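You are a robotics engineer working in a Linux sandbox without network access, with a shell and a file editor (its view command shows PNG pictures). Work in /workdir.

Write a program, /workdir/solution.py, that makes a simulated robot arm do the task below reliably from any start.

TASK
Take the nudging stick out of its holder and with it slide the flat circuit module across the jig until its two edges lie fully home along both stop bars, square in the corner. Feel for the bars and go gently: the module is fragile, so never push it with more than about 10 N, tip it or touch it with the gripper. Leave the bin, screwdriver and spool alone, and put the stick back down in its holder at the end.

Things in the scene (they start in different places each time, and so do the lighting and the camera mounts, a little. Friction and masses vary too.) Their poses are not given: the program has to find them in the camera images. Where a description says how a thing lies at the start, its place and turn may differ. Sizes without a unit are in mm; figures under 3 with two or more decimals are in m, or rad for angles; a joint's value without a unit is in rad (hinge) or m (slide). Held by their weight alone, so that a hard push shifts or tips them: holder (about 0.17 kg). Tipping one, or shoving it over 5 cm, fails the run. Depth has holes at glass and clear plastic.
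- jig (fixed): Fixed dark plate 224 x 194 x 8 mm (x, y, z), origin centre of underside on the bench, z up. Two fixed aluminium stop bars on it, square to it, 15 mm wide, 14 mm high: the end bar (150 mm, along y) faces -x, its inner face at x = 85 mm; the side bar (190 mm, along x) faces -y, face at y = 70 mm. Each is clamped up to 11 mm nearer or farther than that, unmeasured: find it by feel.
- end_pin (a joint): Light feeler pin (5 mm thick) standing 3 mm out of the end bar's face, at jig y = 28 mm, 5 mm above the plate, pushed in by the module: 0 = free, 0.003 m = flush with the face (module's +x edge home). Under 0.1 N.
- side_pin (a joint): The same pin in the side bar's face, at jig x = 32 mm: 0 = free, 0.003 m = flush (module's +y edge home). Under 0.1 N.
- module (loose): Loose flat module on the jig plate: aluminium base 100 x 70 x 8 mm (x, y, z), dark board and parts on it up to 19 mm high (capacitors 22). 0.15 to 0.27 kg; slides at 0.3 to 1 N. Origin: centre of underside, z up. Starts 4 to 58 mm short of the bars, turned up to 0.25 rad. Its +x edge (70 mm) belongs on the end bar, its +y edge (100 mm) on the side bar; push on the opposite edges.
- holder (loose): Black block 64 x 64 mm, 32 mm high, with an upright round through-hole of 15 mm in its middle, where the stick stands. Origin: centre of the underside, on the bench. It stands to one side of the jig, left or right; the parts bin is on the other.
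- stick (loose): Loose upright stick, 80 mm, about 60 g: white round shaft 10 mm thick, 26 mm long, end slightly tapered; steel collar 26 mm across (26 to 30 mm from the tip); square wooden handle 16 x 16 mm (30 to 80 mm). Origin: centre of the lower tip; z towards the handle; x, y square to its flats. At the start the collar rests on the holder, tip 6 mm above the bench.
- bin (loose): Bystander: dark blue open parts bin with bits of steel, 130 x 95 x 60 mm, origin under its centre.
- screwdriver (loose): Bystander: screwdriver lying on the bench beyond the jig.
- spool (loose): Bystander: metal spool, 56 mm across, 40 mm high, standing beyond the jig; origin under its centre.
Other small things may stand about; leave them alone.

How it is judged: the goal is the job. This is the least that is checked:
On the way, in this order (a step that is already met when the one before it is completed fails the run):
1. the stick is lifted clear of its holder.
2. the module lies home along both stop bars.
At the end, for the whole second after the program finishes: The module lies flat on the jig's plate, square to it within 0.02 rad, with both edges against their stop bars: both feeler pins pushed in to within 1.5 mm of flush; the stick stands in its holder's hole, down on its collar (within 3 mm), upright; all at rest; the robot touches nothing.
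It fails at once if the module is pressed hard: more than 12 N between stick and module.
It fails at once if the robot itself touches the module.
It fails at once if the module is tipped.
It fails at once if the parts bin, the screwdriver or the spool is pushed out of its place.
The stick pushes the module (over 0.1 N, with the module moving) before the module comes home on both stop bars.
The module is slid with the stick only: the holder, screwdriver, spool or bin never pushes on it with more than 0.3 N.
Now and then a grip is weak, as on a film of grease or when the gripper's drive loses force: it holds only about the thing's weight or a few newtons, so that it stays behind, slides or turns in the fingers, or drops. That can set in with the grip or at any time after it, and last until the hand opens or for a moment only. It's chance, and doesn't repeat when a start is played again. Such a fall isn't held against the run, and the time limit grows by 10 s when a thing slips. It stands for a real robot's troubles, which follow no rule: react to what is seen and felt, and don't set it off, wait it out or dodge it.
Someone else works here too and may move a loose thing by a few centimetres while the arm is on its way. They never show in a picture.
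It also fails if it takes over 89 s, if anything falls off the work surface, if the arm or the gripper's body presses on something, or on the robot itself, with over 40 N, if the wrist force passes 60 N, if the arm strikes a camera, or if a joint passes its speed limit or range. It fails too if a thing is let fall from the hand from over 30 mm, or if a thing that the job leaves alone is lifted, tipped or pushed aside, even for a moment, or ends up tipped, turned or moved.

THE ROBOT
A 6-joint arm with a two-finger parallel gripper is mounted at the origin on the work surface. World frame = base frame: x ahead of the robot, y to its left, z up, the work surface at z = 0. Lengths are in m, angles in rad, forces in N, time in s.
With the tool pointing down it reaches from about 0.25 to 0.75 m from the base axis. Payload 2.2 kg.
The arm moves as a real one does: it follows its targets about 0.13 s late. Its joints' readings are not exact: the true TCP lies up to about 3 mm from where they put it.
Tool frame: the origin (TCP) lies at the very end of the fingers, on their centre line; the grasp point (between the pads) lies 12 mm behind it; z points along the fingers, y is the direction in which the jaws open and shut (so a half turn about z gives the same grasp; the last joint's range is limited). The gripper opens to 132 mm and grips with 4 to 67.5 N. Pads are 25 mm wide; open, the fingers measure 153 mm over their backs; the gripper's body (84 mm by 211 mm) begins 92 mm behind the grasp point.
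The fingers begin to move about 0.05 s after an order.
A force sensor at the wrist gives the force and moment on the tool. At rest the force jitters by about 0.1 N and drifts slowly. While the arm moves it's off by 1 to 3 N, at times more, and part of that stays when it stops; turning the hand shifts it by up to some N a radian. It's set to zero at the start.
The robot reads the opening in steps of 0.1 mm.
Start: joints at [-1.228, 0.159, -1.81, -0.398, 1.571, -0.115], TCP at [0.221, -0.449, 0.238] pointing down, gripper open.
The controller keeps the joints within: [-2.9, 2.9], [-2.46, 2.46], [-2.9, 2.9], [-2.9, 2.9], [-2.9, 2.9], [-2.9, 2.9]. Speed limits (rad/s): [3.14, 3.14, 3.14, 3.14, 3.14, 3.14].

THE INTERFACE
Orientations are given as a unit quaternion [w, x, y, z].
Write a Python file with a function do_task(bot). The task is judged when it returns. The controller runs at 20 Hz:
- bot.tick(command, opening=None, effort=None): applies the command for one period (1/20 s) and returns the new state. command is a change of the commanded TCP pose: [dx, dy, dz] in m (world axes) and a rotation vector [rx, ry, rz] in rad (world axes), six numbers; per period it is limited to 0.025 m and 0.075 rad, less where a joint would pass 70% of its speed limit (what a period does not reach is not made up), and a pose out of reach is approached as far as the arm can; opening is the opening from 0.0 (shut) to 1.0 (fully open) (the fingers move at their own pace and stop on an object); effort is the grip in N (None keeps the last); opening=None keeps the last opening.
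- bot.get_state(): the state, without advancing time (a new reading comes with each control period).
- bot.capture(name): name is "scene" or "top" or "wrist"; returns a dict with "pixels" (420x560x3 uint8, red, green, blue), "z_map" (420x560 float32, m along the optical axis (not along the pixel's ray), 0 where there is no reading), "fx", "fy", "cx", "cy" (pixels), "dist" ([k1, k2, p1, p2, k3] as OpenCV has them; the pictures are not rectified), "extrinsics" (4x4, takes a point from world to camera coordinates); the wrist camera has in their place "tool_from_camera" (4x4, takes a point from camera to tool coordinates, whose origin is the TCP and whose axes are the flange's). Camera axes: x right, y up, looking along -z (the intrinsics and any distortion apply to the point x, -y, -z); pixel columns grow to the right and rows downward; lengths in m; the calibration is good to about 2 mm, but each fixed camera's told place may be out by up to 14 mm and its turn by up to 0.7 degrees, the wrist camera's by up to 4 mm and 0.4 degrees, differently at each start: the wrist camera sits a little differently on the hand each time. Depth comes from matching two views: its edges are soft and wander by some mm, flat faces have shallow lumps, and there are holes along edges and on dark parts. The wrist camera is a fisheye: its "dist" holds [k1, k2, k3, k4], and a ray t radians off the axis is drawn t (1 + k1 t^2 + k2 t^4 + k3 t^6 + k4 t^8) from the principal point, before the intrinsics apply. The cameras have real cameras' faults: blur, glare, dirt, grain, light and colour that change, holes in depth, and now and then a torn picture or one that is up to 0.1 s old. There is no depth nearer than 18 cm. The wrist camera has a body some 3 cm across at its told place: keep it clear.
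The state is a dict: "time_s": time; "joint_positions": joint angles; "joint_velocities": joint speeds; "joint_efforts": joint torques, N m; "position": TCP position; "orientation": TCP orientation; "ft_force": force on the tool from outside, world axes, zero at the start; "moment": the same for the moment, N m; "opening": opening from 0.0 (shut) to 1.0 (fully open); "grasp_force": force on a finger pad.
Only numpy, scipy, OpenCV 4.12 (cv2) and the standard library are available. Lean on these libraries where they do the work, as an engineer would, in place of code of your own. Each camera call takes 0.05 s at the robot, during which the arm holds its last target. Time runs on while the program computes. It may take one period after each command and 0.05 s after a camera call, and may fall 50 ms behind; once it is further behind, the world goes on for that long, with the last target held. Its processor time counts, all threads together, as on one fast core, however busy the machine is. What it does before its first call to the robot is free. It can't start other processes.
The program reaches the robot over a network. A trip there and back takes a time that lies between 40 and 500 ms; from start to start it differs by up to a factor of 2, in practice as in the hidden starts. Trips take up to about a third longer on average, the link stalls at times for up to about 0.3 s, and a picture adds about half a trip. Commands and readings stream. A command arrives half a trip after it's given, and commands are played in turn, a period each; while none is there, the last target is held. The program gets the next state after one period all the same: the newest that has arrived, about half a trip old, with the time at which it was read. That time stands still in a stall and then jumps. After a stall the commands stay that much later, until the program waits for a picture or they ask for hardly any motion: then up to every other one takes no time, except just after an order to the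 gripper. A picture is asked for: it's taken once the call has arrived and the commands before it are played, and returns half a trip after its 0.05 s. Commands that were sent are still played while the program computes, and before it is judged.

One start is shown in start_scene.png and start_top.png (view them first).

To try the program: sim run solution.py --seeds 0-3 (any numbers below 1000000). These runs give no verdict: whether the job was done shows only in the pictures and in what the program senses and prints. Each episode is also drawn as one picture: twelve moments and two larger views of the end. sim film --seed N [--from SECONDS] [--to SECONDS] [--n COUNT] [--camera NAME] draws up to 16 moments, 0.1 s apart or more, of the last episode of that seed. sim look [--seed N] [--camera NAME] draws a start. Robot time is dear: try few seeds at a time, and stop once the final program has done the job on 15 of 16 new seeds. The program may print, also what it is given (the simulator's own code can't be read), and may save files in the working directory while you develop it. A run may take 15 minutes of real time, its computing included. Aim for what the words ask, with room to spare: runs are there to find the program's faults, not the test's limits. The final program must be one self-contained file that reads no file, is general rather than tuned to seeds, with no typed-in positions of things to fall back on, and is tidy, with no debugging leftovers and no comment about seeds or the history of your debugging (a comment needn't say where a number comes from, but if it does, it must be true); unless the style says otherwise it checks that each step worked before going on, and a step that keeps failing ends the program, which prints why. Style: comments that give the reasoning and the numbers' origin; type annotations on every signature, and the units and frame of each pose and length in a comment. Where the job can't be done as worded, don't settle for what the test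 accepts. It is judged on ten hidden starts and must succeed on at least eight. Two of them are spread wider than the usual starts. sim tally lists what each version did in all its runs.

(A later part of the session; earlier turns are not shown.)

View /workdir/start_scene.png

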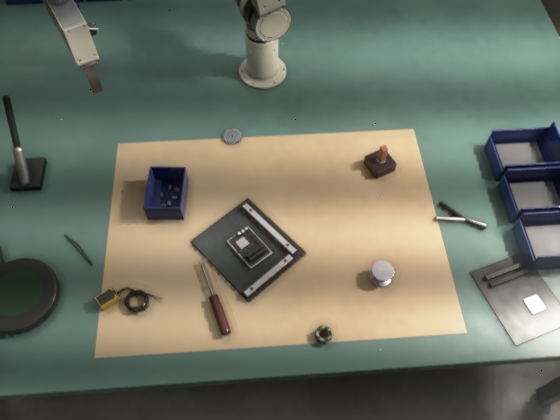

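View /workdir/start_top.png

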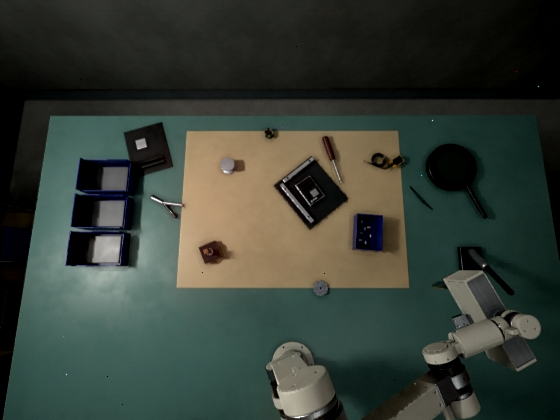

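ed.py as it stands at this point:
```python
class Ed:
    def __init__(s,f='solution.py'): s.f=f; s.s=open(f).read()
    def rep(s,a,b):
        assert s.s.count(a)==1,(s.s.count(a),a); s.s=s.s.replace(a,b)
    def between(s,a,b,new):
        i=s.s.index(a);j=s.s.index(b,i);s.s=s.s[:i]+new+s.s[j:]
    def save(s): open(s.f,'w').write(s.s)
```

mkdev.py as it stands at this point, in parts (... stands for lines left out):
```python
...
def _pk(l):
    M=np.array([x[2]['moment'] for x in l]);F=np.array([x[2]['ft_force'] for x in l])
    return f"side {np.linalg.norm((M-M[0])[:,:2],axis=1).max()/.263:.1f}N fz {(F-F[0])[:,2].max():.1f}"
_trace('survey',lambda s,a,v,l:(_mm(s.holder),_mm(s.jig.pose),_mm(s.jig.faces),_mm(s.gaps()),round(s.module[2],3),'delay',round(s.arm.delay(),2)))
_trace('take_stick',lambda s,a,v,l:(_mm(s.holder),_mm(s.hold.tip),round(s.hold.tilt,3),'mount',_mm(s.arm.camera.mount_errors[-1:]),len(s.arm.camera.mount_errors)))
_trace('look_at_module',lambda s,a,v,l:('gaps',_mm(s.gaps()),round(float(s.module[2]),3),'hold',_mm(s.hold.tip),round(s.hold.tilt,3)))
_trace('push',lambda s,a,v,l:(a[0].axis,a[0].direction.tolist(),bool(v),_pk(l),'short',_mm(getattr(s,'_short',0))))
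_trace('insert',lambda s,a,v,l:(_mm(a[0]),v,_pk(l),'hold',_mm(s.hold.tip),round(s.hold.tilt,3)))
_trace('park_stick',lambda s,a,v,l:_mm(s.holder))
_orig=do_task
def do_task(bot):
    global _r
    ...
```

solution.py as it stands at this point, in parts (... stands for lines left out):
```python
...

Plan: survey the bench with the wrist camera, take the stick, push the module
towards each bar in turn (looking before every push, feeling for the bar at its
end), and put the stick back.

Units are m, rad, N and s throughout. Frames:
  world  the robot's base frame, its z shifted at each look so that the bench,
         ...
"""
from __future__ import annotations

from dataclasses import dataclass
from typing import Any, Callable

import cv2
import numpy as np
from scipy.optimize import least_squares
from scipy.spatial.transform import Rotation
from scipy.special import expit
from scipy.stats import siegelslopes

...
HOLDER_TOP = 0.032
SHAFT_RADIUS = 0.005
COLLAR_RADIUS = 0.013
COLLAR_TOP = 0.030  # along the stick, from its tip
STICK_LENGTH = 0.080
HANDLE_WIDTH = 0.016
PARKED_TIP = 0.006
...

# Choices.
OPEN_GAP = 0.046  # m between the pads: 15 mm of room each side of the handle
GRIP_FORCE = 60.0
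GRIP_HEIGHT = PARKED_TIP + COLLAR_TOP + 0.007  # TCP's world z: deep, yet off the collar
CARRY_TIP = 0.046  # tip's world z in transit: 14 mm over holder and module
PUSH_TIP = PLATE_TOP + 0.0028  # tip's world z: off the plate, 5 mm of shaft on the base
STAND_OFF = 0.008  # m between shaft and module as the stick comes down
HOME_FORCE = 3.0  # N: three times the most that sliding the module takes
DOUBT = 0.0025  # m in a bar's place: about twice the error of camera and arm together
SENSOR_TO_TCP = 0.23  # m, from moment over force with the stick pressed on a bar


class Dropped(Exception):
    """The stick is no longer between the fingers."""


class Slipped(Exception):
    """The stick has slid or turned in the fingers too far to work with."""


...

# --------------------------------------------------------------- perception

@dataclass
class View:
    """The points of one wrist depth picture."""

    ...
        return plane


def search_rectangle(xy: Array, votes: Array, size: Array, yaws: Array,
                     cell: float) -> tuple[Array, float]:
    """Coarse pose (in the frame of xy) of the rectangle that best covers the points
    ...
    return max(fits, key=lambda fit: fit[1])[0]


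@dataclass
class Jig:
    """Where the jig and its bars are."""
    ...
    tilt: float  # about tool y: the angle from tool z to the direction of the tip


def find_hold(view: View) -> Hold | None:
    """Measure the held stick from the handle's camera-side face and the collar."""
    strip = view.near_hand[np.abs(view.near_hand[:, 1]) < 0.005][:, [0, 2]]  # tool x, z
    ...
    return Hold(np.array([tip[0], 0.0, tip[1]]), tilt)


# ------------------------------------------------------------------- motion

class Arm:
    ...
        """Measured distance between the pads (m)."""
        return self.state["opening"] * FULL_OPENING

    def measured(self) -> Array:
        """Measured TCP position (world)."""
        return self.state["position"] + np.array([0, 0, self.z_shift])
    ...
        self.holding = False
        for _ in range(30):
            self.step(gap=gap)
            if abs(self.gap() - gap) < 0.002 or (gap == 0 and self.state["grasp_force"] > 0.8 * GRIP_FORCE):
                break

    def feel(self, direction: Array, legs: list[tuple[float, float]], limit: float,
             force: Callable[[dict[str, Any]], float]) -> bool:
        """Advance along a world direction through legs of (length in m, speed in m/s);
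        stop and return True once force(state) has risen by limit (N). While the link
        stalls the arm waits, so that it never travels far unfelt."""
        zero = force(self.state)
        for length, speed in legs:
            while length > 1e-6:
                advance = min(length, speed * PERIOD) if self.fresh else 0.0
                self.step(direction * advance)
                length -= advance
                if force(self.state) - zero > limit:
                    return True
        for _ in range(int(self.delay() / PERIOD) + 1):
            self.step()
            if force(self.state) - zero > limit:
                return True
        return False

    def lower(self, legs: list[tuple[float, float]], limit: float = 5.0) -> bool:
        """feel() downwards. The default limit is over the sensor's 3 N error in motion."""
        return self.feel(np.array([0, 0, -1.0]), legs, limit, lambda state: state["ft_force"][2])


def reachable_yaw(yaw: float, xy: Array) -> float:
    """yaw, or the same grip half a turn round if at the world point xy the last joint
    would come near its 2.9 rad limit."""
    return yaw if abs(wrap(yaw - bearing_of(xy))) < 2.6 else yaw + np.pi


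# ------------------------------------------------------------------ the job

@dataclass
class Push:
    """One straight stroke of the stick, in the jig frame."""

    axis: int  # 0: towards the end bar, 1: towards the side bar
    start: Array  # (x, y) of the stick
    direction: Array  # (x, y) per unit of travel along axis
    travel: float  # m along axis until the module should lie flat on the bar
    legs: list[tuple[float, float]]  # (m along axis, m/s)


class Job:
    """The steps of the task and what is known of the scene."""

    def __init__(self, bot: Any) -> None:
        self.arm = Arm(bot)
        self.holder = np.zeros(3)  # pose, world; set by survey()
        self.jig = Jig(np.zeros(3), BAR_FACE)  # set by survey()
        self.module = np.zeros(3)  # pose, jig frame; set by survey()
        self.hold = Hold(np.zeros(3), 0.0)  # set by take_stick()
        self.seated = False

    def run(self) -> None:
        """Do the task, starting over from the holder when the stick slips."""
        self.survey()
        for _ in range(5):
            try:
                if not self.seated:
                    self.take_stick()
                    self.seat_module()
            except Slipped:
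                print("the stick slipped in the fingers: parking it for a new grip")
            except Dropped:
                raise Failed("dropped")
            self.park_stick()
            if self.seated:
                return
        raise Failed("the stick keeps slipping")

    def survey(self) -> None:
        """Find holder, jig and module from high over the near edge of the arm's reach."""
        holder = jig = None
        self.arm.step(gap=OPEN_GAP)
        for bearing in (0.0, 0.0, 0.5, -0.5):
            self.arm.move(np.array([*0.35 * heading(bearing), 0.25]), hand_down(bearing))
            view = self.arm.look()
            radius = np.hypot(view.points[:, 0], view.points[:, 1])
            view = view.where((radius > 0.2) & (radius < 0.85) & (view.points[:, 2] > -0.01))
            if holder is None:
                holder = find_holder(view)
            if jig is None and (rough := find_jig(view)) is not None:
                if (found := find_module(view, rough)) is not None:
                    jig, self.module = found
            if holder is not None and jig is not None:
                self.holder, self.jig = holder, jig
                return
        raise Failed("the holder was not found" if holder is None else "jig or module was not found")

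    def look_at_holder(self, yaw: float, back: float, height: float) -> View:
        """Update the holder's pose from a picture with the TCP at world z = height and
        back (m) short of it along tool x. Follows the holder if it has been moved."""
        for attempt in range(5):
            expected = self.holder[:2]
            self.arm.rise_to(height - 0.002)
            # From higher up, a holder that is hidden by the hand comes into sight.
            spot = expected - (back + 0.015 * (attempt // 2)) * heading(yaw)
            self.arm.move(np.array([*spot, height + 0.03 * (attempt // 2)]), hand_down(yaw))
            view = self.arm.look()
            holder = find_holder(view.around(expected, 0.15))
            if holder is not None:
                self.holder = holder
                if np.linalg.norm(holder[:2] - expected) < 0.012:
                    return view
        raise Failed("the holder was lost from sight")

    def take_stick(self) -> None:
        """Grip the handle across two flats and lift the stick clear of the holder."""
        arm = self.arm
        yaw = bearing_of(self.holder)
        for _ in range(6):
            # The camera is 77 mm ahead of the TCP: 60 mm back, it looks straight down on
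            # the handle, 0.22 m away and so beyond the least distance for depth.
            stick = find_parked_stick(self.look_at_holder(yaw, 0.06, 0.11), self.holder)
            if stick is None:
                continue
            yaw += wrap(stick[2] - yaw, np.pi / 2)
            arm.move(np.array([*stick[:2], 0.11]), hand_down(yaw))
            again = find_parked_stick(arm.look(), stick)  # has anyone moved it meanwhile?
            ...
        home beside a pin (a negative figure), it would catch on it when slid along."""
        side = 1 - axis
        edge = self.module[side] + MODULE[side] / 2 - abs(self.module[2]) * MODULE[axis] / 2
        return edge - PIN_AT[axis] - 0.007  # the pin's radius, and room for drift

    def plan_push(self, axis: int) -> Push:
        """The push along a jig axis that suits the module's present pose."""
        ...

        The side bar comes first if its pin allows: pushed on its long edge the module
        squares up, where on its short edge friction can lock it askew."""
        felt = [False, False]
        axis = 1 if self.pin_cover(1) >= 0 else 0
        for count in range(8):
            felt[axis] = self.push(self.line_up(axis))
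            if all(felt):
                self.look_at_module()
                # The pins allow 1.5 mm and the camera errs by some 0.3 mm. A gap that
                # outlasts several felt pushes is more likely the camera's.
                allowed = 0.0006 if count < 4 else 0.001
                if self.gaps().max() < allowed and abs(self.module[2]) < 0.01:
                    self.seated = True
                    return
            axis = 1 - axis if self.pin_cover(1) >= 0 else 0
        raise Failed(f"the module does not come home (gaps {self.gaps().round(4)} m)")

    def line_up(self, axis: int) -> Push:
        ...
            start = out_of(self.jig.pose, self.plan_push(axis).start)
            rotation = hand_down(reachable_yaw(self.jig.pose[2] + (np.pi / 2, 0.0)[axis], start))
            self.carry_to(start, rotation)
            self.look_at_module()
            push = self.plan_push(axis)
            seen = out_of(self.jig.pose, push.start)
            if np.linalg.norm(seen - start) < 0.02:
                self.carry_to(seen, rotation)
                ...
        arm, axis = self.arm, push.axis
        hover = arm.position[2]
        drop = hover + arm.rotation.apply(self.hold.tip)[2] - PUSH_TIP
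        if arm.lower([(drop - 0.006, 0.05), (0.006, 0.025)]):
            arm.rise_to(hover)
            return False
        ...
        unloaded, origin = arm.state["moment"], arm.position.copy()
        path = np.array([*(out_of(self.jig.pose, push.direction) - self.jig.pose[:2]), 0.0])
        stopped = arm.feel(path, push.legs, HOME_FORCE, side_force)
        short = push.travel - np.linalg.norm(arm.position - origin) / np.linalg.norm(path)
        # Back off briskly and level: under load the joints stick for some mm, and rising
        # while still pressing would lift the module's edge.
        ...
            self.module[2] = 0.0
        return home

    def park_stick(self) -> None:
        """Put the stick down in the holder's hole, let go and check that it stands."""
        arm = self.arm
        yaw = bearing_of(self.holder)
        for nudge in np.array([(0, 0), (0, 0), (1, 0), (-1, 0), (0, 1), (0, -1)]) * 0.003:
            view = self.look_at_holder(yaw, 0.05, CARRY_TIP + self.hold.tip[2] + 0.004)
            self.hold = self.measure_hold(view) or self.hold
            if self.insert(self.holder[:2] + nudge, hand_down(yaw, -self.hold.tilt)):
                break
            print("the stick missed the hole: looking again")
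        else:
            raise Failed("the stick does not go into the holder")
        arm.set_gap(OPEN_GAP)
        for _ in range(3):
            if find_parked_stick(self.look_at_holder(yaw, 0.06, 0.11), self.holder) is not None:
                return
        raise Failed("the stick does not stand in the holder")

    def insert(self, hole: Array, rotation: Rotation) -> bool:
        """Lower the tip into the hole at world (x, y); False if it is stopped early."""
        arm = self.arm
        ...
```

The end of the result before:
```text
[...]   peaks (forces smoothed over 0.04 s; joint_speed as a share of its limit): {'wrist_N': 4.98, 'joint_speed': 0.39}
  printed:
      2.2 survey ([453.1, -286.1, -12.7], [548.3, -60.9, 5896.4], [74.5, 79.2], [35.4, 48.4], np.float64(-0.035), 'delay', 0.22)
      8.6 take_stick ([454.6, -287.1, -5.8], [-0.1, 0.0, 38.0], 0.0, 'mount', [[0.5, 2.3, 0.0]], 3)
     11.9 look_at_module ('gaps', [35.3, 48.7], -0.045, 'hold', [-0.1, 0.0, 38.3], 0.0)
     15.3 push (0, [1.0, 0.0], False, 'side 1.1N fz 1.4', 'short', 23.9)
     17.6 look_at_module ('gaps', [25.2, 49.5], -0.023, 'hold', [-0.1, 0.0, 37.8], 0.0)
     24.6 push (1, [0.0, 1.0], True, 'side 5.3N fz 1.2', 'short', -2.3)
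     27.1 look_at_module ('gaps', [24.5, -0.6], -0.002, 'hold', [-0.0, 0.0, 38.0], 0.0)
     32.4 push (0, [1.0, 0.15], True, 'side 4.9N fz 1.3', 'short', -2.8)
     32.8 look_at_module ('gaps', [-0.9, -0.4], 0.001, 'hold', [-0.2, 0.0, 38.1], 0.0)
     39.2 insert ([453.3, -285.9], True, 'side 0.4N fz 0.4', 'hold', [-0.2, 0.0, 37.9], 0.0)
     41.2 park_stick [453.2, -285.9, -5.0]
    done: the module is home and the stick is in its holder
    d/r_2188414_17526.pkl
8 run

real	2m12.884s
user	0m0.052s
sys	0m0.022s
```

```bash
cd /workdir; cp solution.py v1_solution.py; python3 - <<'E'
from ed import Ed
e=Ed()
e.rep('''end), and put the stick back.
''','''end), and put the stick back. The holder is also the cure for a bad grip: a stick
that slips, or that falls and is picked up again, is parked there and gripped anew.
''')
e.rep('''import numpy as np
from scipy.optimize import least_squares
''','''import numpy as np
from scipy.optimize import least_squares
from scipy.spatial import cKDTree
''')
e.rep("from dataclasses import dataclass\n","from dataclasses import dataclass\nfrom itertools import product\n")
e.rep('''COLLAR_TOP = 0.030  # along the stick, from its tip
''','''COLLAR_BOTTOM, COLLAR_TOP = 0.026, 0.030  # along the stick, from its tip
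''')
e.rep('''GRIP_FORCE = 60.0
''','''GRIP_FORCE = 60.0  # N: the stick must not turn in the pads when it pushes
''')
e.rep('''HOME_FORCE =''','''PICK_LEAN = 0.8  # hand's lean over a lying stick: half of the turn that stands it up
HOME_FORCE =''')
e.rep('''"""The stick has slid or turned in the fingers too far to work with."""''','''"""The grip is weak, or the stick has slid or turned too far to work with."""''')
e.rep('''    """The stick is no longer between the fingers."""''','''    """The stick is not in the fingers, and is not known to be in its holder."""''')

e.between('@dataclass\nclass Hold','# ------------------------------------------------------------------- motion','''@dataclass
class Stick:
    """The stick's pose, in the world or the tool frame."""

    tip: Array
    yaw: float  # about z: where the handle leans to; one pair of flats is parallel to that
    lean: float  # angle from z to the direction from tip to handle

    def axes(self) -> Array:
        """Columns: the normals of the handle's flats, then the direction tip to handle."""
        return Rotation.from_euler("ZY", [self.yaw, self.lean]).as_matrix()

    def distance(self, points: Array) -> Array:
        """Signed distance (m) of points from the stick's surface."""
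        u, v, s = ((points - self.tip) @ self.axes()).T
        radius = np.hypot(u, v)
        parts = ((radius - SHAFT_RADIUS, 0.0, COLLAR_BOTTOM),
                 (radius - COLLAR_RADIUS, COLLAR_BOTTOM, COLLAR_TOP),
                 (np.maximum(np.abs(u), np.abs(v)) - HANDLE_WIDTH / 2, COLLAR_TOP, STICK_LENGTH))
        return np.min([np.maximum(side, np.maximum(low - s, s - high)) for side, low, high in parts], axis=0)


def fit_stick(points: Array, starts: list[Stick]) -> tuple[Stick, float]:
    """The stick that best explains points, and the share of them within 1.5 mm of it."""
    fits = [least_squares(lambda p: Stick(p[:3], p[3], p[4]).distance(points),
                          [*start.tip, start.yaw, start.lean], loss="soft_l1", f_scale=0.001,
                          x_scale=[1, 1, 1, 20, 20], max_nfev=20) for start in starts]
    best = min(fits, key=lambda fit: fit.cost)
    return Stick(best.x[:3], best.x[3], best.x[4]), float(np.mean(np.abs(best.fun) < 0.0015))


def find_fallen_stick(points: Array) -> Stick | None:
    """The stick among world points that belong to nothing else, lying or standing."""
    if len(points) < 60:
        return None
    cell = 0.004
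    index = ((points[:, :2] - points[:, :2].min(axis=0)) / cell).astype(int)
    counts = np.zeros(index.max(axis=0) + 1, int)
    np.add.at(counts, tuple(index.T), 1)
    # Lone points are depth noise; growing the rest by a cell bridges holes.
    _, blobs = cv2.connectedComponents(cv2.dilate((counts > 1).astype(np.uint8), np.ones((3, 3))))
    labels = blobs[tuple(index.T)]
    sizes = np.bincount(labels[labels > 0], minlength=1)
    for label in np.argsort(-sizes)[:3]:
        if sizes[label] < 60:
            break
        blob = points[labels == label][::1 + sizes[label] // 400].astype(float)
        centre = blob.mean(axis=0)
        spread, _, _ = principal = np.linalg.svd(blob - centre, full_matrices=False)[2]
        del principal
        starts = []
        for way in (spread, -spread):  # the handle, being thicker, draws the centre to 48 mm
            if way[2] > -0.5:
                starts.append(Stick(centre - 0.048 * way - [0, 0, 0.007], bearing_of(way), np.arccos(way[2])))
        top = blob[blob[:, 2] > np.percentile(blob[:, 2], 95) - 0.004].mean(axis=0)
        if top[2] > STICK_LENGTH - 0.005:
            starts = [Stick(top - [0, 0, STICK_LENGTH], yaw, 0.0) for yaw in (0.0, np.pi / 4)]
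        stick, share = fit_stick(blob, starts)
        if share > 0.55 and np.ptp((blob - stick.tip) @ stick.axes()[:, 2]) > (0.045 if stick.lean > 0.3 else 0.0):
            return stick
    return None


@dataclass
class Hold:
    """How the stick sits in the hand. The pads fix it but for its place in tool x, z."""

    tip: Array  # tool frame
    tilt: float  # about tool y: the angle from tool z to the direction of the tip


def find_hold(view: View, last: Hold) -> Hold | None:
    """Measure the held stick in the strip between the fingers."""
    strip = view.near_hand[np.abs(view.near_hand[:, 1]) < 0.005]
    if last.tilt > 0.5:  # picked up off the bench: all of it is in sight
        start = Stick(last.tip, 0.0, np.pi + last.tilt)
        near = view.near_hand[(start.distance(view.near_hand) < 0.008)
                              & ((np.abs(view.near_hand[:, 1]) < 0.006) | (view.near_hand[:, 2] > 0.005))]
        if len(near) < 80:
            return None
        stick, share = fit_stick(near, [start])
        tilt = stick.lean - np.pi
        return Hold(stick.tip * [1, 0, 1], tilt) if share > 0.6 else None

    # Otherwise only the handle's camera-side face and the collar's rim beyond it show.
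    strip = strip[:, [0, 2]]
    face = strip[(strip[:, 1] < -0.003) & (np.abs(strip[:, 0]) < 0.03)]
    if len(face) < 20:
        return None
    slope, x_at_tcp = siegelslopes(face[:, 0], face[:, 1])
    if abs(slope) < 0.035:  # within the noise of so short a face: it is gripped upright
        slope, x_at_tcp = 0.0, np.median(face[:, 0])
    tilt = float(np.arctan(slope))
    along, across = np.array([np.sin(tilt), np.cos(tilt)]), np.array([np.cos(tilt), -np.sin(tilt)])
    origin = np.array([x_at_tcp, 0.0]) - across * HANDLE_WIDTH / 2  # on the stick's axis
    s, r = (strip - origin) @ along, (strip - origin) @ across
    collar = s[(r > HANDLE_WIDTH / 2 + 0.0015) & (r < COLLAR_RADIUS + 0.001) & (s > -0.01) & (s < 0.05)]
    if len(collar) < 8:
        return None
    # The first dense cluster is the collar; things on the bench may lie beyond it.
    collar = collar[collar < np.percentile(collar, 10) + 0.005]
    tip = origin + along * (np.median(collar) + COLLAR_TOP)
    return Hold(np.array([tip[0], 0.0, tip[1]]), tilt)


''')
e.rep('''        spread, _, _ = principal = np.linalg.svd(blob - centre, full_matrices=False)[2]
        del principal
''','''        spread = np.linalg.svd(blob - centre, full_matrices=False)[2][0]
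''')
e.rep('''    def measured(self)''','''    def grip_is_weak(self) -> bool:
        """Whether the stick is held with less than half the force asked for."""
        return self.holding and self.state["grasp_force"] < GRIP_FORCE / 2

    def measured(self)''')
e.rep('''            if abs(self.gap() - gap) < 0.002 or (gap == 0 and self.state["grasp_force"] > 0.8 * GRIP_FORCE):
                break
''','''            if abs(self.gap() - gap) < 0.002 or (gap == 0 and self.state["grasp_force"] > 2.0):
                break
        for _ in range(2):  # the grip builds up within two periods of touching
            self.step()

    def grip(self) -> None:
        """Shut the jaws on the handle, or raise Dropped if it is not between them."""
        self.set_gap(0.0)
        if not HANDLE_WIDTH - 0.003 < self.gap() < HANDLE_WIDTH * np.sqrt(2):
            raise Dropped
        self.holding = True
''')
e.rep('''        stalls the arm waits, so that it never travels far unfelt."""
        zero = force(self.state)
''','''        stalls the arm waits, so that it never travels far unfelt. If the grip gives way
        meanwhile, the tip's place is no longer known, and that stops it too."""
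        zero, was_weak = force(self.state), self.grip_is_weak()

        def must_stop() -> bool:
            return force(self.state) - zero > limit or (self.grip_is_weak() and not was_weak)

''')
e.rep('''                if force(self.state) - zero > limit:
                    return True
        for _''','''                if must_stop():
                    return True
        for _''')
e.rep('''            if force(self.state) - zero > limit:
                return True
        return False''','''            if must_stop():
                return True
        return False''')

e.between('class Job:','    def look_at_holder','''class Job:
    """The steps of the task and what is known of the scene."""

    def __init__(self, bot: Any) -> None:
        self.arm = Arm(bot)
        self.hold = UPRIGHT_HOLD
        # holder: world pose; module: pose in the jig frame; others: (n, 3) world points.
        self.holder, self.jig, self.module, self.others = self.survey()
        self.felt = [False, False]  # whether the module has been felt on end and side bar
        self.seated = False

    def run(self) -> None:
        """Do the task, by way of the holder again whenever the stick slips or falls."""
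        lost = False
        for _ in range(6):
            try:
                if lost:
                    self.recover_stick()
                    lost = False
                if not self.seated:
                    try:
                        self.take_stick()
                        self.seat_module()
                    except Slipped:
                        print("the grip is weak or has slipped: parking the stick for a new one")
                    self.park_stick()
            except Dropped:
                print("the stick is not in the hand: looking for it")
                lost = True
                continue
            if self.seated and self.still_seated():
                return
        raise Failed("the stick keeps slipping or falling")

    def survey(self) -> tuple[Array, Jig, Array, Array]:
        """Find holder, jig, module and whatever else stands on the bench, from high over
        the near edge of the arm's reach."""
        holder = found = None
        raised = []
        self.arm.step(gap=OPEN_GAP)
        for bearing in (0.0, 0.0, 0.5, -0.5):
            self.arm.move(np.array([*0.35 * heading(bearing), 0.25]), hand_down(bearing))
            view = workspace(self.arm.look())
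            raised.append(view.points[view.points[:, 2] > 0.005])
            if holder is None:
                holder = find_holder(view)
            if found is None and (jig := find_jig(view)) is not None:
                found = find_module(view, jig)
            if holder is not None and found is not None:
                break
        else:
            raise Failed("the holder was not found" if holder is None else "jig or module was not found")
        jig, module = found
        points = np.vstack(raised)
        points = points[(outside(holder, HOLDER, points[:, :2]) > 0.02)
                        & (outside(jig.pose, PLATE, points[:, :2]) > 0.008)]
        # Edges scatter lone points through the air; a surface has close neighbours.
        spacing = cKDTree(points).query(points, k=[5], distance_upper_bound=0.008)[0][:, 0]
        return holder, jig, module, points[np.isfinite(spacing)]

    def travel(self, target: Array, rotation: Rotation) -> None:
        """Move the TCP to a world position: up first, across, and only then down. The
        way across keeps the fingers, or the stick's tip, 15 mm over what stands there."""
        arm = self.arm
        way = target[:2] - arm.position[:2]
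        corridor = np.array([*(target[:2] - way / 2), bearing_of(way)])
        below = self.others[outside(corridor, np.array([np.hypot(*way), 0.0]), self.others[:, :2]) < 0.04, 2]
        hang = np.linalg.norm(self.hold.tip) if arm.holding else 0.0
        level = max(target[2], below.max(initial=0.0) + 0.015 + hang)
        arm.rise_to(level - 0.002)
        arm.move(np.array([*target[:2], level]), rotation)
        if level > target[2]:
            arm.move(target)

''')
e.rep('''            self.arm.rise_to(height - 0.002)
''','')
e.rep("self.arm.move(np.array([*spot, height + 0.03 * (attempt // 2)]), hand_down(yaw))","self.travel(np.array([*spot, height + 0.03 * (attempt // 2)]), hand_down(yaw))")
e.between('    def take_stick','    def gaps','''    def look_at_parked_stick(self, yaw: float) -> Array:
        """World pose of the handle of the stick in the holder; Dropped if it is not there."""
        for _ in range(2):
            # The camera is 77 mm ahead of the TCP: 60 mm back, it looks straight down on
            # the handle, 0.22 m away and so beyond the least distance for depth.
            view = self.look_at_holder(yaw, 0.06, LOOK_HEIGHT)
            handle = find_parked_stick(view, self.holder)
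            if handle is not None:
                return handle
        raise Dropped

    def take_stick(self) -> None:
        """Grip the handle across two flats and lift the stick clear of the holder."""
        arm = self.arm
        yaw = bearing_of(self.holder)
        for _ in range(5):
            handle = self.look_at_parked_stick(yaw)
            yaw += wrap(handle[2] - yaw, np.pi / 2)
            arm.move(np.array([*handle[:2], LOOK_HEIGHT]), hand_down(yaw))
            again = find_parked_stick(arm.look(), handle)  # has anyone moved it meanwhile?
            if again is not None and np.linalg.norm(again[:2] - handle[:2]) < 0.005:
                arm.move(np.array([*handle[:2], PARKED_TOP + 0.008]))
                if not arm.lower([(0.020, 0.03), (arm.position[2] - 0.020 - GRIP_HEIGHT, 0.05)], 6.0):
                    break
        else:
            raise Failed("the fingers could not be brought round the stick")
        arm.grip()
        self.hold = UPRIGHT_HOLD
        if arm.grip_is_weak():  # still in the holder, so a new grip costs next to nothing
            arm.set_gap(OPEN_GAP)
            arm.grip()
        arm.move(arm.position + [0, 0, CARRY_TIP - PARKED_TIP], speed=0.05)
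        self.update_hold(arm.look())
        self.check_hold()

    def update_hold(self, view: View) -> None:
        """Measure the stick in the hand, with new pictures if depth holes hide it.
        Failing that the last measure stands, and the guarded moves will tell."""
        for retry in range(3):
            hold = find_hold(self.arm.look() if retry else view, self.hold)
            if hold is not None:
                self.hold = hold
                return

    def check_hold(self) -> None:
        """Raise Slipped unless the grip is firm and the stick sits about as gripped."""
        slide = self.hold.tip[2] - UPRIGHT_HOLD.tip[2]
        if self.arm.grip_is_weak() or abs(self.hold.tilt) > 0.07 or slide > 0.012:
            raise Slipped

    def carry_to(self, xy: Array, rotation: Rotation) -> None:
        """Bring the stick's tip over the world point xy at carrying height."""
        self.travel(np.array([*xy, CARRY_TIP]) - rotation.apply(self.hold.tip), rotation)

    def look_at_module(self) -> None:
        """Update jig, module and hold from where the hand is."""
        for attempt in range(4):
            if attempt == 2:  # the hand may hide too much: step up and back
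                self.arm.move(self.arm.position + self.arm.rotation.apply([-0.03, 0, -0.04]))
            view = self.arm.look()
            if self.arm.holding:
                self.update_hold(view)
            found = find_module(view, self.jig)
            if found is not None:
                self.jig, self.module = found
                return
        raise Failed("the module was lost from sight")

    def still_seated(self) -> bool:
        """A last look at the module, in case it was disturbed after the last push."""
        yaw = bearing_of(self.jig.pose)
        over = out_of(self.jig.pose, self.module[:2]) - 0.077 * heading(yaw)
        self.travel(np.array([*over, LOOK_HEIGHT]), hand_down(yaw))
        for _ in range(2):
            self.look_at_module()
            self.seated = self.gaps().max() < 0.0012 and abs(self.module[2]) < 0.018
            if self.seated:
                break
        return self.seated

''')
e.rep('''        return edge - PIN_AT[axis] - 0.007  # the pin's radius, and room for drift
''','''        # Room for the pin's radius and for drift, unless it already presses the pin.
        return edge - PIN_AT[axis] - (0.007 if self.gaps()[axis] > 0.002 else 0.001)
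''')
e.between('        felt = [False, False]\n        axis = 1 if','        raise Failed(f"the module does not come home','''        axis = 0 if self.felt[1] and self.gaps()[1] < 0.002 else 1
        for count in range(8):
            if self.pin_cover(1) < 0:
                axis = 0
            self.felt[axis] = self.push(self.line_up(axis))
            if all(self.felt):
                self.look_at_module()
                # The pins allow 1.5 mm; a module pressed home reads -0.5 +- 0.3 mm. A gap
                # that outlasts several felt pushes is more likely the camera's error.
                allowed = 0.0003 if count < 3 else 0.0008
                if self.gaps().max() < allowed and abs(self.module[2]) < 0.011:
                    self.seated = True
                    return
            axis = 1 - axis
''')
e.rep('''            self.look_at_module()
            push = self.plan_push(axis)
''','''            self.look_at_module()
            self.check_hold()
            push = self.plan_push(axis)
''')
e.rep("[(drop - 0.006, 0.05), (0.006, 0.025)]","[(drop - 0.006, 0.035), (0.006, 0.02)]")
e.rep('''        short = push.travel''','''        stopped = stopped and side_force(arm.state) > HOME_FORCE * 0.8
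        short = push.travel''')
e.between('    def park_stick','    def insert','''    def park_stick(self) -> None:
        """Put the stick down in the holder's hole, let go and check that it stands."""
        yaw = bearing_of(self.holder)
        if abs(self.hold.tilt) > 0.5:
            # The hand will lean to tool +x: over the low jig, at an unchanged reach.
            yaw += np.copysign(np.pi / 2, wrap(bearing_of(self.jig.pose) - yaw))
        for nudge in np.array([(0, 0), (0, 0), (1, 0), (-1, 0), (0, 1), (0, -1)]) * 0.004:
            self.update_hold(self.look_at_holder(yaw, 0.05, CARRY_TIP + self.hold.tip[2] + 0.004))
            hole = out_of(np.array([*self.holder[:2], yaw]), nudge)
            if self.insert(hole, hand_down(yaw, -self.hold.tilt)):
                break
            print("the stick missed the hole: looking again")
        else:
            raise Failed("the stick does not go into the holder")
        self.arm.set_gap(OPEN_GAP)
        self.look_at_parked_stick(yaw)

''')
e.rep('''        return True


def do_task''','''        return True

    def recover_stick(self) -> None:
        """Find the stick where it fell and stand it in the holder."""
        arm = self.arm
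        arm.set_gap(OPEN_GAP)
        for _ in range(3):
            stick, obstacles = self.look_for_stick()
            if stick.lean < 0.3 and np.linalg.norm(stick.tip - [*self.holder[:2], PARKED_TIP]) < 0.008:
                return
            # The hand leans over the handle's end, so that leaning it the other way stands
            # the stick up. For that the tip must point away from the base or across.
            to_tip = stick.yaw + np.pi
            if stick.lean < 0.3:
                yaw = bearing_of(stick.tip)
                grasp = plan_grasp(stick, yaw + wrap(stick.yaw - yaw, np.pi / 2), 0.0, obstacles)
            elif abs(wrap(to_tip - bearing_of(stick.tip))) < 1.7:
                grasp = plan_grasp(stick, to_tip, min(stick.lean, PICK_LEAN), obstacles)
            else:
                grasp = None
            if grasp is not None:
                self.pick_up(stick, *grasp)
                self.park_stick()
                return
            self.lay_out(stick, obstacles)
        raise Failed("the fallen stick could not be picked up")

    def look_for_stick(self) -> tuple[Stick, Array]:
        """The stick's world pose, and the world points of everything else around it."""
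        centre = self.arm.position[:2].copy()
        for height in (0.13, 0.13, 0.25, 0.25):
            yaw = bearing_of(centre)
            self.travel(np.array([*(centre - 0.077 * heading(yaw)), height]), hand_down(yaw))
            view = workspace(self.arm.look())
            if (found := find_module(view, self.jig)) is not None:
                self.jig, self.module = found
            if (holder := find_holder(view.around(self.holder[:2], 0.12))) is not None:
                self.holder = holder
            points = view.points[view.points[:, 2] > self.known_height(view.points[:, :2]) + 0.004]
            if len(self.others):
                points = points[cKDTree(self.others).query(points, distance_upper_bound=0.012)[0] > 0.012]
            stick = find_fallen_stick(points[np.hypot(*(points[:, :2] - centre).T) < 2 * height])
            if stick is None:
                continue
            middle = (stick.tip + stick.axes()[:, 2] * STICK_LENGTH / 2)[:2]
            if height < 0.2 and np.linalg.norm(middle - centre) < 0.08:
                around = view.around(middle, 0.12).points
                return stick, around[stick.distance(around) > 0.004]
            self.travel(np.array([*middle, 0.13]), hand_down(bearing_of(middle)))
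            return self.look_for_stick()
        raise Failed("the fallen stick was not found")

    def known_height(self, xy: Array) -> Array:
        """World z of bench, jig, module and holder at world points, widened by 3 mm."""
        local = into(self.jig.pose, xy)
        on_plate = outside(self.jig.pose, PLATE, xy) < 0.004
        on_bar = on_plate & (np.abs(local - self.jig.faces - BAR_WIDTH / 2) < BAR_WIDTH / 2 + 0.003).any(axis=1)
        return np.select([outside(self.holder, HOLDER, xy) < 0.003, outside(self.module, MODULE, local) < 0.003,
                          on_bar, on_plate], [HOLDER_TOP, MODULE_TOP - 0.002, BAR_TOP, PLATE_TOP], 0.0)

    def pick_up(self, stick: Stick, tcp: Array, rotation: Rotation, gap: float) -> None:
        """Come in along the fingers to a world pose with the jaws gap (m) apart, grip
        the stick and lift it to carrying height."""
        arm = self.arm
        fingers = rotation.apply([0, 0, 1.0])
        run_in = 0.03 if stick.lean > 0.3 else 0.055  # m: starts clear of the handle
        arm.step(gap=gap)
        self.travel(np.array([*(tcp - run_in * fingers)[:2], LOOK_HEIGHT]), rotation)
        arm.move(tcp - run_in * fingers, speed=0.12)
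        arm.settle()
        arm.move(tcp - run_in * fingers)  # takes out what the joints' friction left over
        if arm.feel(fingers, [(run_in - 0.008, 0.03), (0.008, 0.015)], 5.0, lambda state: state["ft_force"][2]):
            arm.move(arm.position - 0.001 * fingers)
        arm.grip()
        tip, handle = rotation.inv().apply([stick.tip - arm.position, stick.axes()[:, 2]])
        self.hold = Hold(tip * [1, 0, 1], float(np.arctan2(-handle[0], -handle[2])))
        arm.move(arm.position + [0, 0, max(CARRY_TIP + 0.010 - stick.tip[2], 0.02)], speed=0.08)

    def lay_out(self, stick: Stick, obstacles: Array) -> None:
        """Move an awkwardly lying stick, with the hand upright, to the nearest free piece
        of bench, and lay it there with its tip pointing away from the base."""
        arm = self.arm
        to_tip = stick.yaw + np.pi
        flip = 0.0 if abs(wrap(to_tip - bearing_of(stick.tip))) < 2.3 else np.pi
        grasp = plan_grasp(stick, to_tip + flip, 0.0, obstacles)
        if grasp is None:
            raise Failed("there is no room for the fingers beside the fallen stick")
        spots = np.array([r * heading(b) for r, b in product(np.arange(0.36, 0.6, 0.02), np.arange(-0.9, 0.9, 0.04))])
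        room = np.minimum(outside(self.jig.pose, PLATE, spots), outside(self.holder, HOLDER, spots))
        if len(self.others):
            room = np.minimum(room, cKDTree(self.others[:, :2]).query(spots)[0])
        # 70 mm of room takes the stick and the open fingers; beyond that, nearer is better.
        spot = spots[np.argmax(20 * np.minimum(room, 0.07) - np.linalg.norm(spots - self.holder[:2], axis=1))]
        self.pick_up(stick, *grasp)
        # With the hand flipped, a quarter turn short is as far as the last joint allows.
        rotation = hand_down(bearing_of(spot) + flip * 0.65)
        axis = stick.axes()[:, 2]
        ends = ((0.0, SHAFT_RADIUS), (COLLAR_BOTTOM, COLLAR_RADIUS), (STICK_LENGTH, HANDLE_WIDTH / 2))
        hang = max(grasp[0][2] - stick.tip[2] - s * axis[2] + radius for s, radius in ends)
        self.travel(np.array([*spot, arm.position[2]]), rotation)
        arm.move(np.array([*spot, hang + 0.008]), speed=0.1)
        arm.lower([(0.007, 0.015)])
        arm.set_gap(OPEN_GAP)


def do_task''')
e.rep('''@dataclass
class Push:''','''def plan_grasp(stick: Stick, yaw: float, lean: float,
               obstacles: Array) -> tuple[Array, Rotation, float] | None:
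    """(TCP, rotation, jaw gap) in the world for a grip on the handle at which the open
    fingers clear the obstacle points. The fingers lean towards tool +x by lean."""
    rotation = hand_down(yaw, lean)
    # The fingers' lowest corner goes 6 mm past the axis of a lying handle (the bench is
    # some 10 mm past it); higher and nearer the handle's end where things are in the way.
    corner = FINGER_FACE * np.sin(lean)
    for depth, along, gap in product((0.006, 0.003, 0.0), (0.048, 0.058, 0.068), (0.034, 0.025)):
        tcp = stick.tip + stick.axes()[:, 2] * along + [0, 0, corner - depth]
        x, y, z = rotation.inv().apply(obstacles - tcp).T
        # A finger is 10 mm thick at its end and thickens upwards; 2 to 3 mm are margin.
        hit = (np.abs(x) < FINGER_FACE + 0.003) & (np.abs(y) < gap / 2 + 0.013 - 0.1 * z) & (z < 0.001)
        hit &= np.abs(y) > HANDLE_WIDTH / 2
        if hit.sum() < 8:
            return tcp, rotation, gap
    return None


@dataclass
class Push:''')
e.rep('''def find_hold(''','''UPRIGHT_HOLD = Hold(np.array([0.0, 0.0, GRIP_HEIGHT - PARKED_TIP]), 0.0)


def find_hold(''')
e.rep('''CARRY_TIP =''','''LOOK_HEIGHT = 0.11  # TCP's world z for a close look with empty fingers: over the handle
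CARRY_TIP =''')
e.rep('''def search_rectangle(''','''def workspace(view: View) -> View:
    """The part of a view that is on the bench, about within reach and under the hand."""
    radius, z = np.hypot(view.points[:, 0], view.points[:, 1]), view.points[:, 2]
    return view.where((radius > 0.2) & (radius < 0.85) & (z > -0.01) & (z < view.tcp[2] - 0.015))


def search_rectangle(''')
e.save()
e=Ed('mkdev.py')
e.rep("(_mm(s.holder),_mm(s.jig.pose),_mm(s.jig.faces),_mm(s.gaps()),round(s.module[2],3),'delay',round(s.arm.delay(),2))","(_mm(v[0]),_mm(v[1].pose),_mm(v[1].faces),_mm(v[2]),len(v[3]),'delay',round(s.arm.delay(),2))")
e.rep("_orig=do_task","""_trace('look_for_stick',lambda s,a,v,l:(_mm(v[0].tip),round(v[0].yaw,2),round(v[0].lean,2)))
_trace('pick_up',lambda s,a,v,l:(_mm(a[1]),a[3],_pk(l),_mm(s.hold.tip),round(s.hold.tilt,3),round(s.arm.gap()*1e3,1)))
_trace('lay_out',lambda s,a,v,l:_pk(l))
_orig=do_task""")
e.save()
E
cat > inj_weak.py <<'E'

# fault: drive force falls to 4 N at a random time while holding, until the hand opens
import random as _rnd
_S={'t':None,'done':False,'t0':None}
def _inject(s,c,o,e):
    if _S['t'] is None: _S['t']=_rnd.SystemRandom().uniform(8.0,30)
    if not _S['done'] and s.t>_S['t'] and _job.arm.holding and _S['t0'] is None:
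        _S['t0']=s.t;print('INJECT weak',s.t,s.tag)
    if _S['t0'] and not _S['done']:
        if o is not None and o>0.1:_S['done']=True
        else: e=4.0
    return c,o,e
E
python3 mkdev.py inj_weak.py; time sim run dev.py --seeds 14-17 | grep -v drawn
```

```text
seed 14: ran (60.13 s, 0.53 s of it while the program computed)
  peaks (forces smoothed over 0.04 s; joint_speed as a share of its limit): {'wrist_N': 4.82, 'joint_speed': 0.41}
  printed:
      2.2 survey ([356.3, -347.9, 1357.4], [629.3, 28.6, 574.8], [85.3, 71.8], [1.4, 3.1, -0.5], 3805, 'delay', 0.28)
      9.2 take_stick ([357.4, -348.9, 1366.6], [0.8, 0.0, 37.8], 0.0, 'mount', [[-1.4, 0.9, 0.0]], 3)
     11.5 look_at_module ('gaps', [34.2, 34.1], 0.005, 'hold', [0.8, 0.0, 37.8], 0.0)
     18.0 push (1, [0.0, 1.0], True, 'side 4.6N fz 3.0', 'short', -2.9)
    INJECT weak 18.9417 
     20.3 look_at_module ('gaps', [32.8, -0.6], 0.001, 'hold', [0.8, 0.0, 37.5], 0.0)
    the grip is weak or has slipped: parking the stick for a new one
     28.0 insert ([357.1, -347.8], True, 'side 0.5N fz 0.5', 'hold', [0.8, 0.0, 37.7], 0.0)
     30.0 park_stick [356.8, -347.9, 1364.0]
     35.8 take_stick ([356.9, -347.9, 1366.2], [0.7, 0.0, 37.2], 0.0, 'mount', [[-1.6, 0.7, 0.0]], 6)
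     39.7 look_at_module ('gaps', [33.0, -0.6], -0.002, 'hold', [0.8, 0.0, 37.2], 0.0)
     45.9 push (0, [1.0, 0.15], True, 'side 5.0N fz 1.6', 'short', -2.3)
     46.3 look_at_module ('gaps', [-0.5, -0.5], -0.004, 'hold', [0.7, 0.0, 37.6], 0.0)
     54.1 insert ([355.7, -346.8], True, 'side 0.5N fz 0.6', 'hold', [0.8, 0.0, 37.3], 0.0)
     56.2 park_stick [355.6, -346.8, 1366.3]
     58.5 look_at_module ('gaps', [-0.6, -0.6], -0.002, 'hold', [0.8, 0.0, 37.3], 0.0)
    done: the module is home and the stick is in its holder
    WEAK 177 [(8.02, 'take_stick', 25.7, 15.7), (19.09, '', 4.0, 15.9), (19.14, '', 4.0, 15.9), (19.19, '', 4.0, 15.9), (19.24, '', 4.0, 15.9), (19.29, '', 4.0, 15.9), (19.33, '', 4.0, 15.9), (19.38, '', 4.0, 15.9), (19.44, '', 4.0, 15.9), (19.49, '', 4.0, 15.9), (19.54, '', 4.0, 15.9), (19.59, '', 4.0, 15.9), (19.63, '', 4.0, 15.9), (19.69, '', 4.0, 15.9)] [(28.08, 'park_stick', 4.0, 15.9), (28.13, 'park_stick', 4.0, 15.9), (28.23, 'park_stick', 0.0, 21.8), (54.31, 'park_stick', 0.0, 21.8)]
    d/r_2192066_24992.pkl
seed 15: ran (59.26 s, 0.78 s of it while the program computed)
  peaks (forces smoothed over 0.04 s; joint_speed as a share of its limit): {'wrist_N': 5.14, 'joint_speed': 0.37}
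  printed:
      2.2 survey ([418.9, 257.7, 419.6], [562.6, -13.0, 5553.2], [86.0, 79.6], [0.6, 6.0, 206.8], 4027, 'delay', 0.26)
      9.1 take_stick ([418.7, 256.9, 440.4], [0.6, 0.0, 37.8], 0.0, 'mount', [[0.2, -3.5, 0.0]], 3)
     11.0 look_at_module ('gaps', [35.4, 39.0], 0.195, 'hold', [0.5, 0.0, 37.4], 0.0)
    INJECT weak 15.8 push
     16.6 push (1, [0.0, 1.0], False, 'side 0.6N fz 0.5', 'short', 4.0)
     18.9 look_at_module ('gaps', [31.7, 3.7], 0.076, 'hold', [1.0, 0.0, 37.3], 0.0)
    the grip is weak or has slipped: parking the stick for a new one
     24.2 insert ([417.8, 256.4], True, 'side 0.8N fz 2.6', 'hold', [1.0, 0.0, 37.2], 0.0)
     26.3 park_stick [417.8, 256.3, 439.5]
     31.9 take_stick ([417.7, 256.4, 444.7], [1.0, 0.0, 37.5], 0.0, 'mount', [[0.3, -3.5, 0.0]], 6)
     34.1 look_at_module ('gaps', [31.7, 4.1], 0.074, 'hold', [0.8, 0.0, 42.1], 0.0)
     39.7 push (1, [0.0, 1.0], True, 'side 5.1N fz 1.2', 'short', -2.4)
     42.1 look_at_module ('gaps', [31.1, -0.5], -0.003, 'hold', [0.9, 0.0, 41.5], 0.0)
     48.0 push (0, [1.0, 0.15], True, 'side 4.8N fz 1.2', 'short', -1.8)
     48.4 look_at_module ('gaps', [-0.6, -0.1], -0.001, 'hold', [0.7, 0.0, 41.9], 0.0)
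     53.8 insert ([415.7, 255.4], True, 'side 1.1N fz 4.5', 'hold', [0.8, 0.0, 41.7], 0.0)
     55.8 park_stick [415.8, 255.3, 440.9]
     57.6 look_at_module ('gaps', [-0.5, 0.4], -0.002, 'hold', [0.8, 0.0, 41.7], 0.0)
    done: the module is home and the stick is in its holder
    WEAK 168 [(7.88, 'take_stick', 31.0, 15.7), (15.9, 'push', 3.8, 15.9), (15.95, 'push', 4.0, 15.9), (16.0, 'push', 4.0, 15.9), (16.05, 'push', 4.0, 15.9), (16.1, 'push', 4.0, 15.9), (16.15, 'push', 4.0, 15.9), (16.21, 'push', 4.0, 15.9), (16.25, 'push', 4.0, 15.9), (16.3, 'push', 4.0, 15.9), (16.35, 'push', 4.0, 15.9), (16.4, 'push', 4.0, 15.9), (16.45, 'push', 4.0, 15.9), (16.5, 'push', 4.0, 15.9)] [(32.77, '', 5.1, 15.9), (32.82, '', 4.8, 15.9), (53.97, 'park_stick', 3.5, 16.0), (54.01, 'park_stick', 0.0, 21.8)]
    d/r_2192050_24987.pkl
seed 16: ran (65.83 s, 0.73 s of it while the program computed)
  peaks (forces smoothed over 0.04 s; joint_speed as a share of its limit): {'wrist_N': 4.77, 'joint_speed': 0.39}
  printed:
      2.2 survey ([358.3, -242.9, 1352.0], [578.5, -125.0, 6039.1], [85.1, 76.9], [-10.6, 2.3, 237.7], 3871, 'delay', 0.21)
      8.8 take_stick ([359.6, -242.8, 1344.9], [0.4, 0.0, 37.3], 0.0, 'mount', [[-2.1, -0.5, 0.0]], 3)
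     11.0 look_at_module ('gaps', [45.8, 39.8], 0.25, 'hold', [0.6, 0.0, 37.3], 0.0)
     14.9 push (0, [1.0, 0.0], False, 'side 0.9N fz 0.9', 'short', 27.4)
     17.2 look_at_module ('gaps', [25.3, 42.1], 0.192, 'hold', [0.5, 0.0, 37.5], 0.0)
    INJECT weak 23.425 push
     24.2 push (1, [0.0, 1.0], False, 'side 1.4N fz 0.8', 'short', -1.3)
     26.5 look_at_module ('gaps', [20.0, -0.3], -0.001, 'hold', [0.5, 0.0, 37.4], 0.0)
    the grip is weak or has slipped: parking the stick for a new one
     32.9 insert ([359.2, -242.1], True, 'side 0.8N fz 2.6', 'hold', [0.3, 0.0, 42.3], 0.0)
     34.8 park_stick [359.0, -242.1, 1344.1]
     40.2 take_stick ([359.2, -242.0, 1345.7], [0.3, 0.0, 37.6], 0.0, 'mount', [[-2.1, -0.3, 0.0]], 6)
     41.7 look_at_module ('gaps', [20.5, 0.2], 0.009, 'hold', [0.2, 0.0, 37.3], 0.0)
     46.3 push (1, [0.0, 1.0], True, 'side 4.4N fz 0.5', 'short', -2.3)
     48.7 look_at_module ('gaps', [20.3, -0.2], 0.002, 'hold', [0.2, 0.0, 37.2], 0.0)
     53.8 push (0, [1.0, 0.15], True, 'side 5.0N fz 1.7', 'short', -2.0)
     54.2 look_at_module ('gaps', [-0.6, -0.1], 0.007, 'hold', [0.3, 0.0, 37.3], 0.0)
     60.6 insert ([358.1, -241.0], True, 'side 0.8N fz 2.2', 'hold', [0.2, 0.0, 37.2], 0.0)
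     62.5 park_stick [358.0, -241.1, 1344.6]
     64.3 look_at_module ('gaps', [-0.5, -0.1], -0.005, 'hold', [0.2, 0.0, 37.2], 0.0)
    done: the module is home and the stick is in its holder
    WEAK 186 [(7.53, 'take_stick', 0.0, 17.6), (23.52, 'push', 4.0, 15.9), (23.57, 'push', 4.0, 15.9), (23.62, 'push', 4.0, 15.9), (23.68, 'push', 4.0, 15.9), (23.73, 'push', 4.0, 15.9), (23.77, 'push', 4.0, 15.9), (23.82, 'push', 4.0, 15.9), (23.88, 'push', 4.0, 15.9), (23.93, 'push', 4.0, 15.9), (23.98, 'push', 4.0, 15.9), (24.02, 'push', 4.0, 15.9), (24.07, 'push', 4.0, 15.9), (24.12, 'push', 4.0, 15.9)] [(32.91, 'insert', 4.0, 15.9), (32.96, 'park_stick', 4.0, 15.9), (33.06, 'park_stick', 0.0, 20.2), (60.75, 'park_stick', 0.0, 20.2)]
    d/r_2192149_24989.pkl
seed 17: ran (64.47 s, 0.68 s of it while the program computed)
  peaks (forces smoothed over 0.04 s; joint_speed as a share of its limit): {'wrist_N': 4.82, 'joint_speed': 0.53}
  printed:
      2.2 survey ([476.6, 298.2, 1243.4], [473.2, -65.0, 6065.2], [78.4, 59.1], [-10.3, 7.8, -241.1], 3628, 'delay', 0.26)
      9.2 take_stick ([475.9, 297.9, 1247.0], [0.4, 0.0, 37.2], 0.0, 'mount', [[2.4, -0.4, 0.0]], 3)
     11.1 look_at_module ('gaps', [38.6, 16.3], -0.225, 'hold', [0.4, 0.0, 36.9], 0.0)
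    INJECT weak 13.6167 push
     14.4 push (0, [1.0, -0.15], False, 'side 0.7N fz 0.8', 'short', 39.0)
     14.8 look_at_module ('gaps', [38.4, 16.3], -0.233, 'hold', [0.5, 0.0, 37.4], 0.0)
    the grip is weak or has slipped: parking the stick for a new one
     20.8 insert ([475.1, 297.7], True, 'side 0.5N fz 0.9', 'hold', [0.5, 0.0, 37.1], 0.0)
     22.7 park_stick [474.8, 297.2, 1243.6]
     28.4 take_stick ([474.9, 297.3, 1244.6], [0.2, 0.0, 37.3], 0.0, 'mount', [[2.4, -0.2, 0.0]], 6)
     30.4 look_at_module ('gaps', [38.7, 16.2], -0.233, 'hold', [0.1, 0.0, 37.0], 0.0)
     35.7 push (0, [1.0, -0.15], False, 'side 0.7N fz 0.8', 'short', 21.3)
     37.9 look_at_module ('gaps', [21.0, 17.4], -0.188, 'hold', [0.1, 0.0, 37.1], 0.0)
     44.5 push (1, [0.0, 1.0], True, 'side 4.9N fz 0.4', 'short', -1.9)
     46.9 look_at_module ('gaps', [23.0, -0.3], -0.0, 'hold', [0.1, 0.0, 37.3], 0.0)
     52.8 push (0, [1.0, 0.15], True, 'side 4.6N fz 0.8', 'short', -2.3)
     53.2 look_at_module ('gaps', [-0.3, -0.3], -0.007, 'hold', [0.1, 0.0, 37.3], 0.0)
     59.0 insert ([474.1, 297.4], True, 'side 0.5N fz 1.1', 'hold', [-0.0, 0.0, 37.1], 0.0)
     60.9 park_stick [473.9, 296.6, 1242.5]
     62.8 look_at_module ('gaps', [-0.6, -0.3], -0.003, 'hold', [-0.0, 0.0, 37.1], 0.0)
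    done: the module is home and the stick is in its holder
    WEAK 134 [(13.71, 'push', 3.5, 15.9), (13.77, 'push', 4.0, 15.9), (13.81, 'push', 4.0, 15.9), (13.87, 'push', 4.0, 15.9), (13.91, 'push', 4.0, 15.9), (13.97, 'push', 4.0, 15.9), (14.02, 'push', 4.0, 15.9), (14.06, 'push', 4.0, 15.9), (14.11, 'push', 4.0, 15.9), (14.16, 'push', 4.0, 15.9), (14.21, 'push', 4.0, 15.9), (14.27, 'push', 4.0, 15.9), (14.31, 'push', 4.0, 15.9), (14.37, 'push', 4.0, 15.9)] [(20.78, 'insert', 4.0, 15.9), (20.82, 'park_stick', 4.0, 15.9), (20.93, 'park_stick', 3.5, 16.0), (59.14, 'park_stick', 3.6, 16.0)]
    d/r_2192091_24988.pkl
4 run

real	1m38.037s
user	0m0.054s
sys	0m0.022s
```

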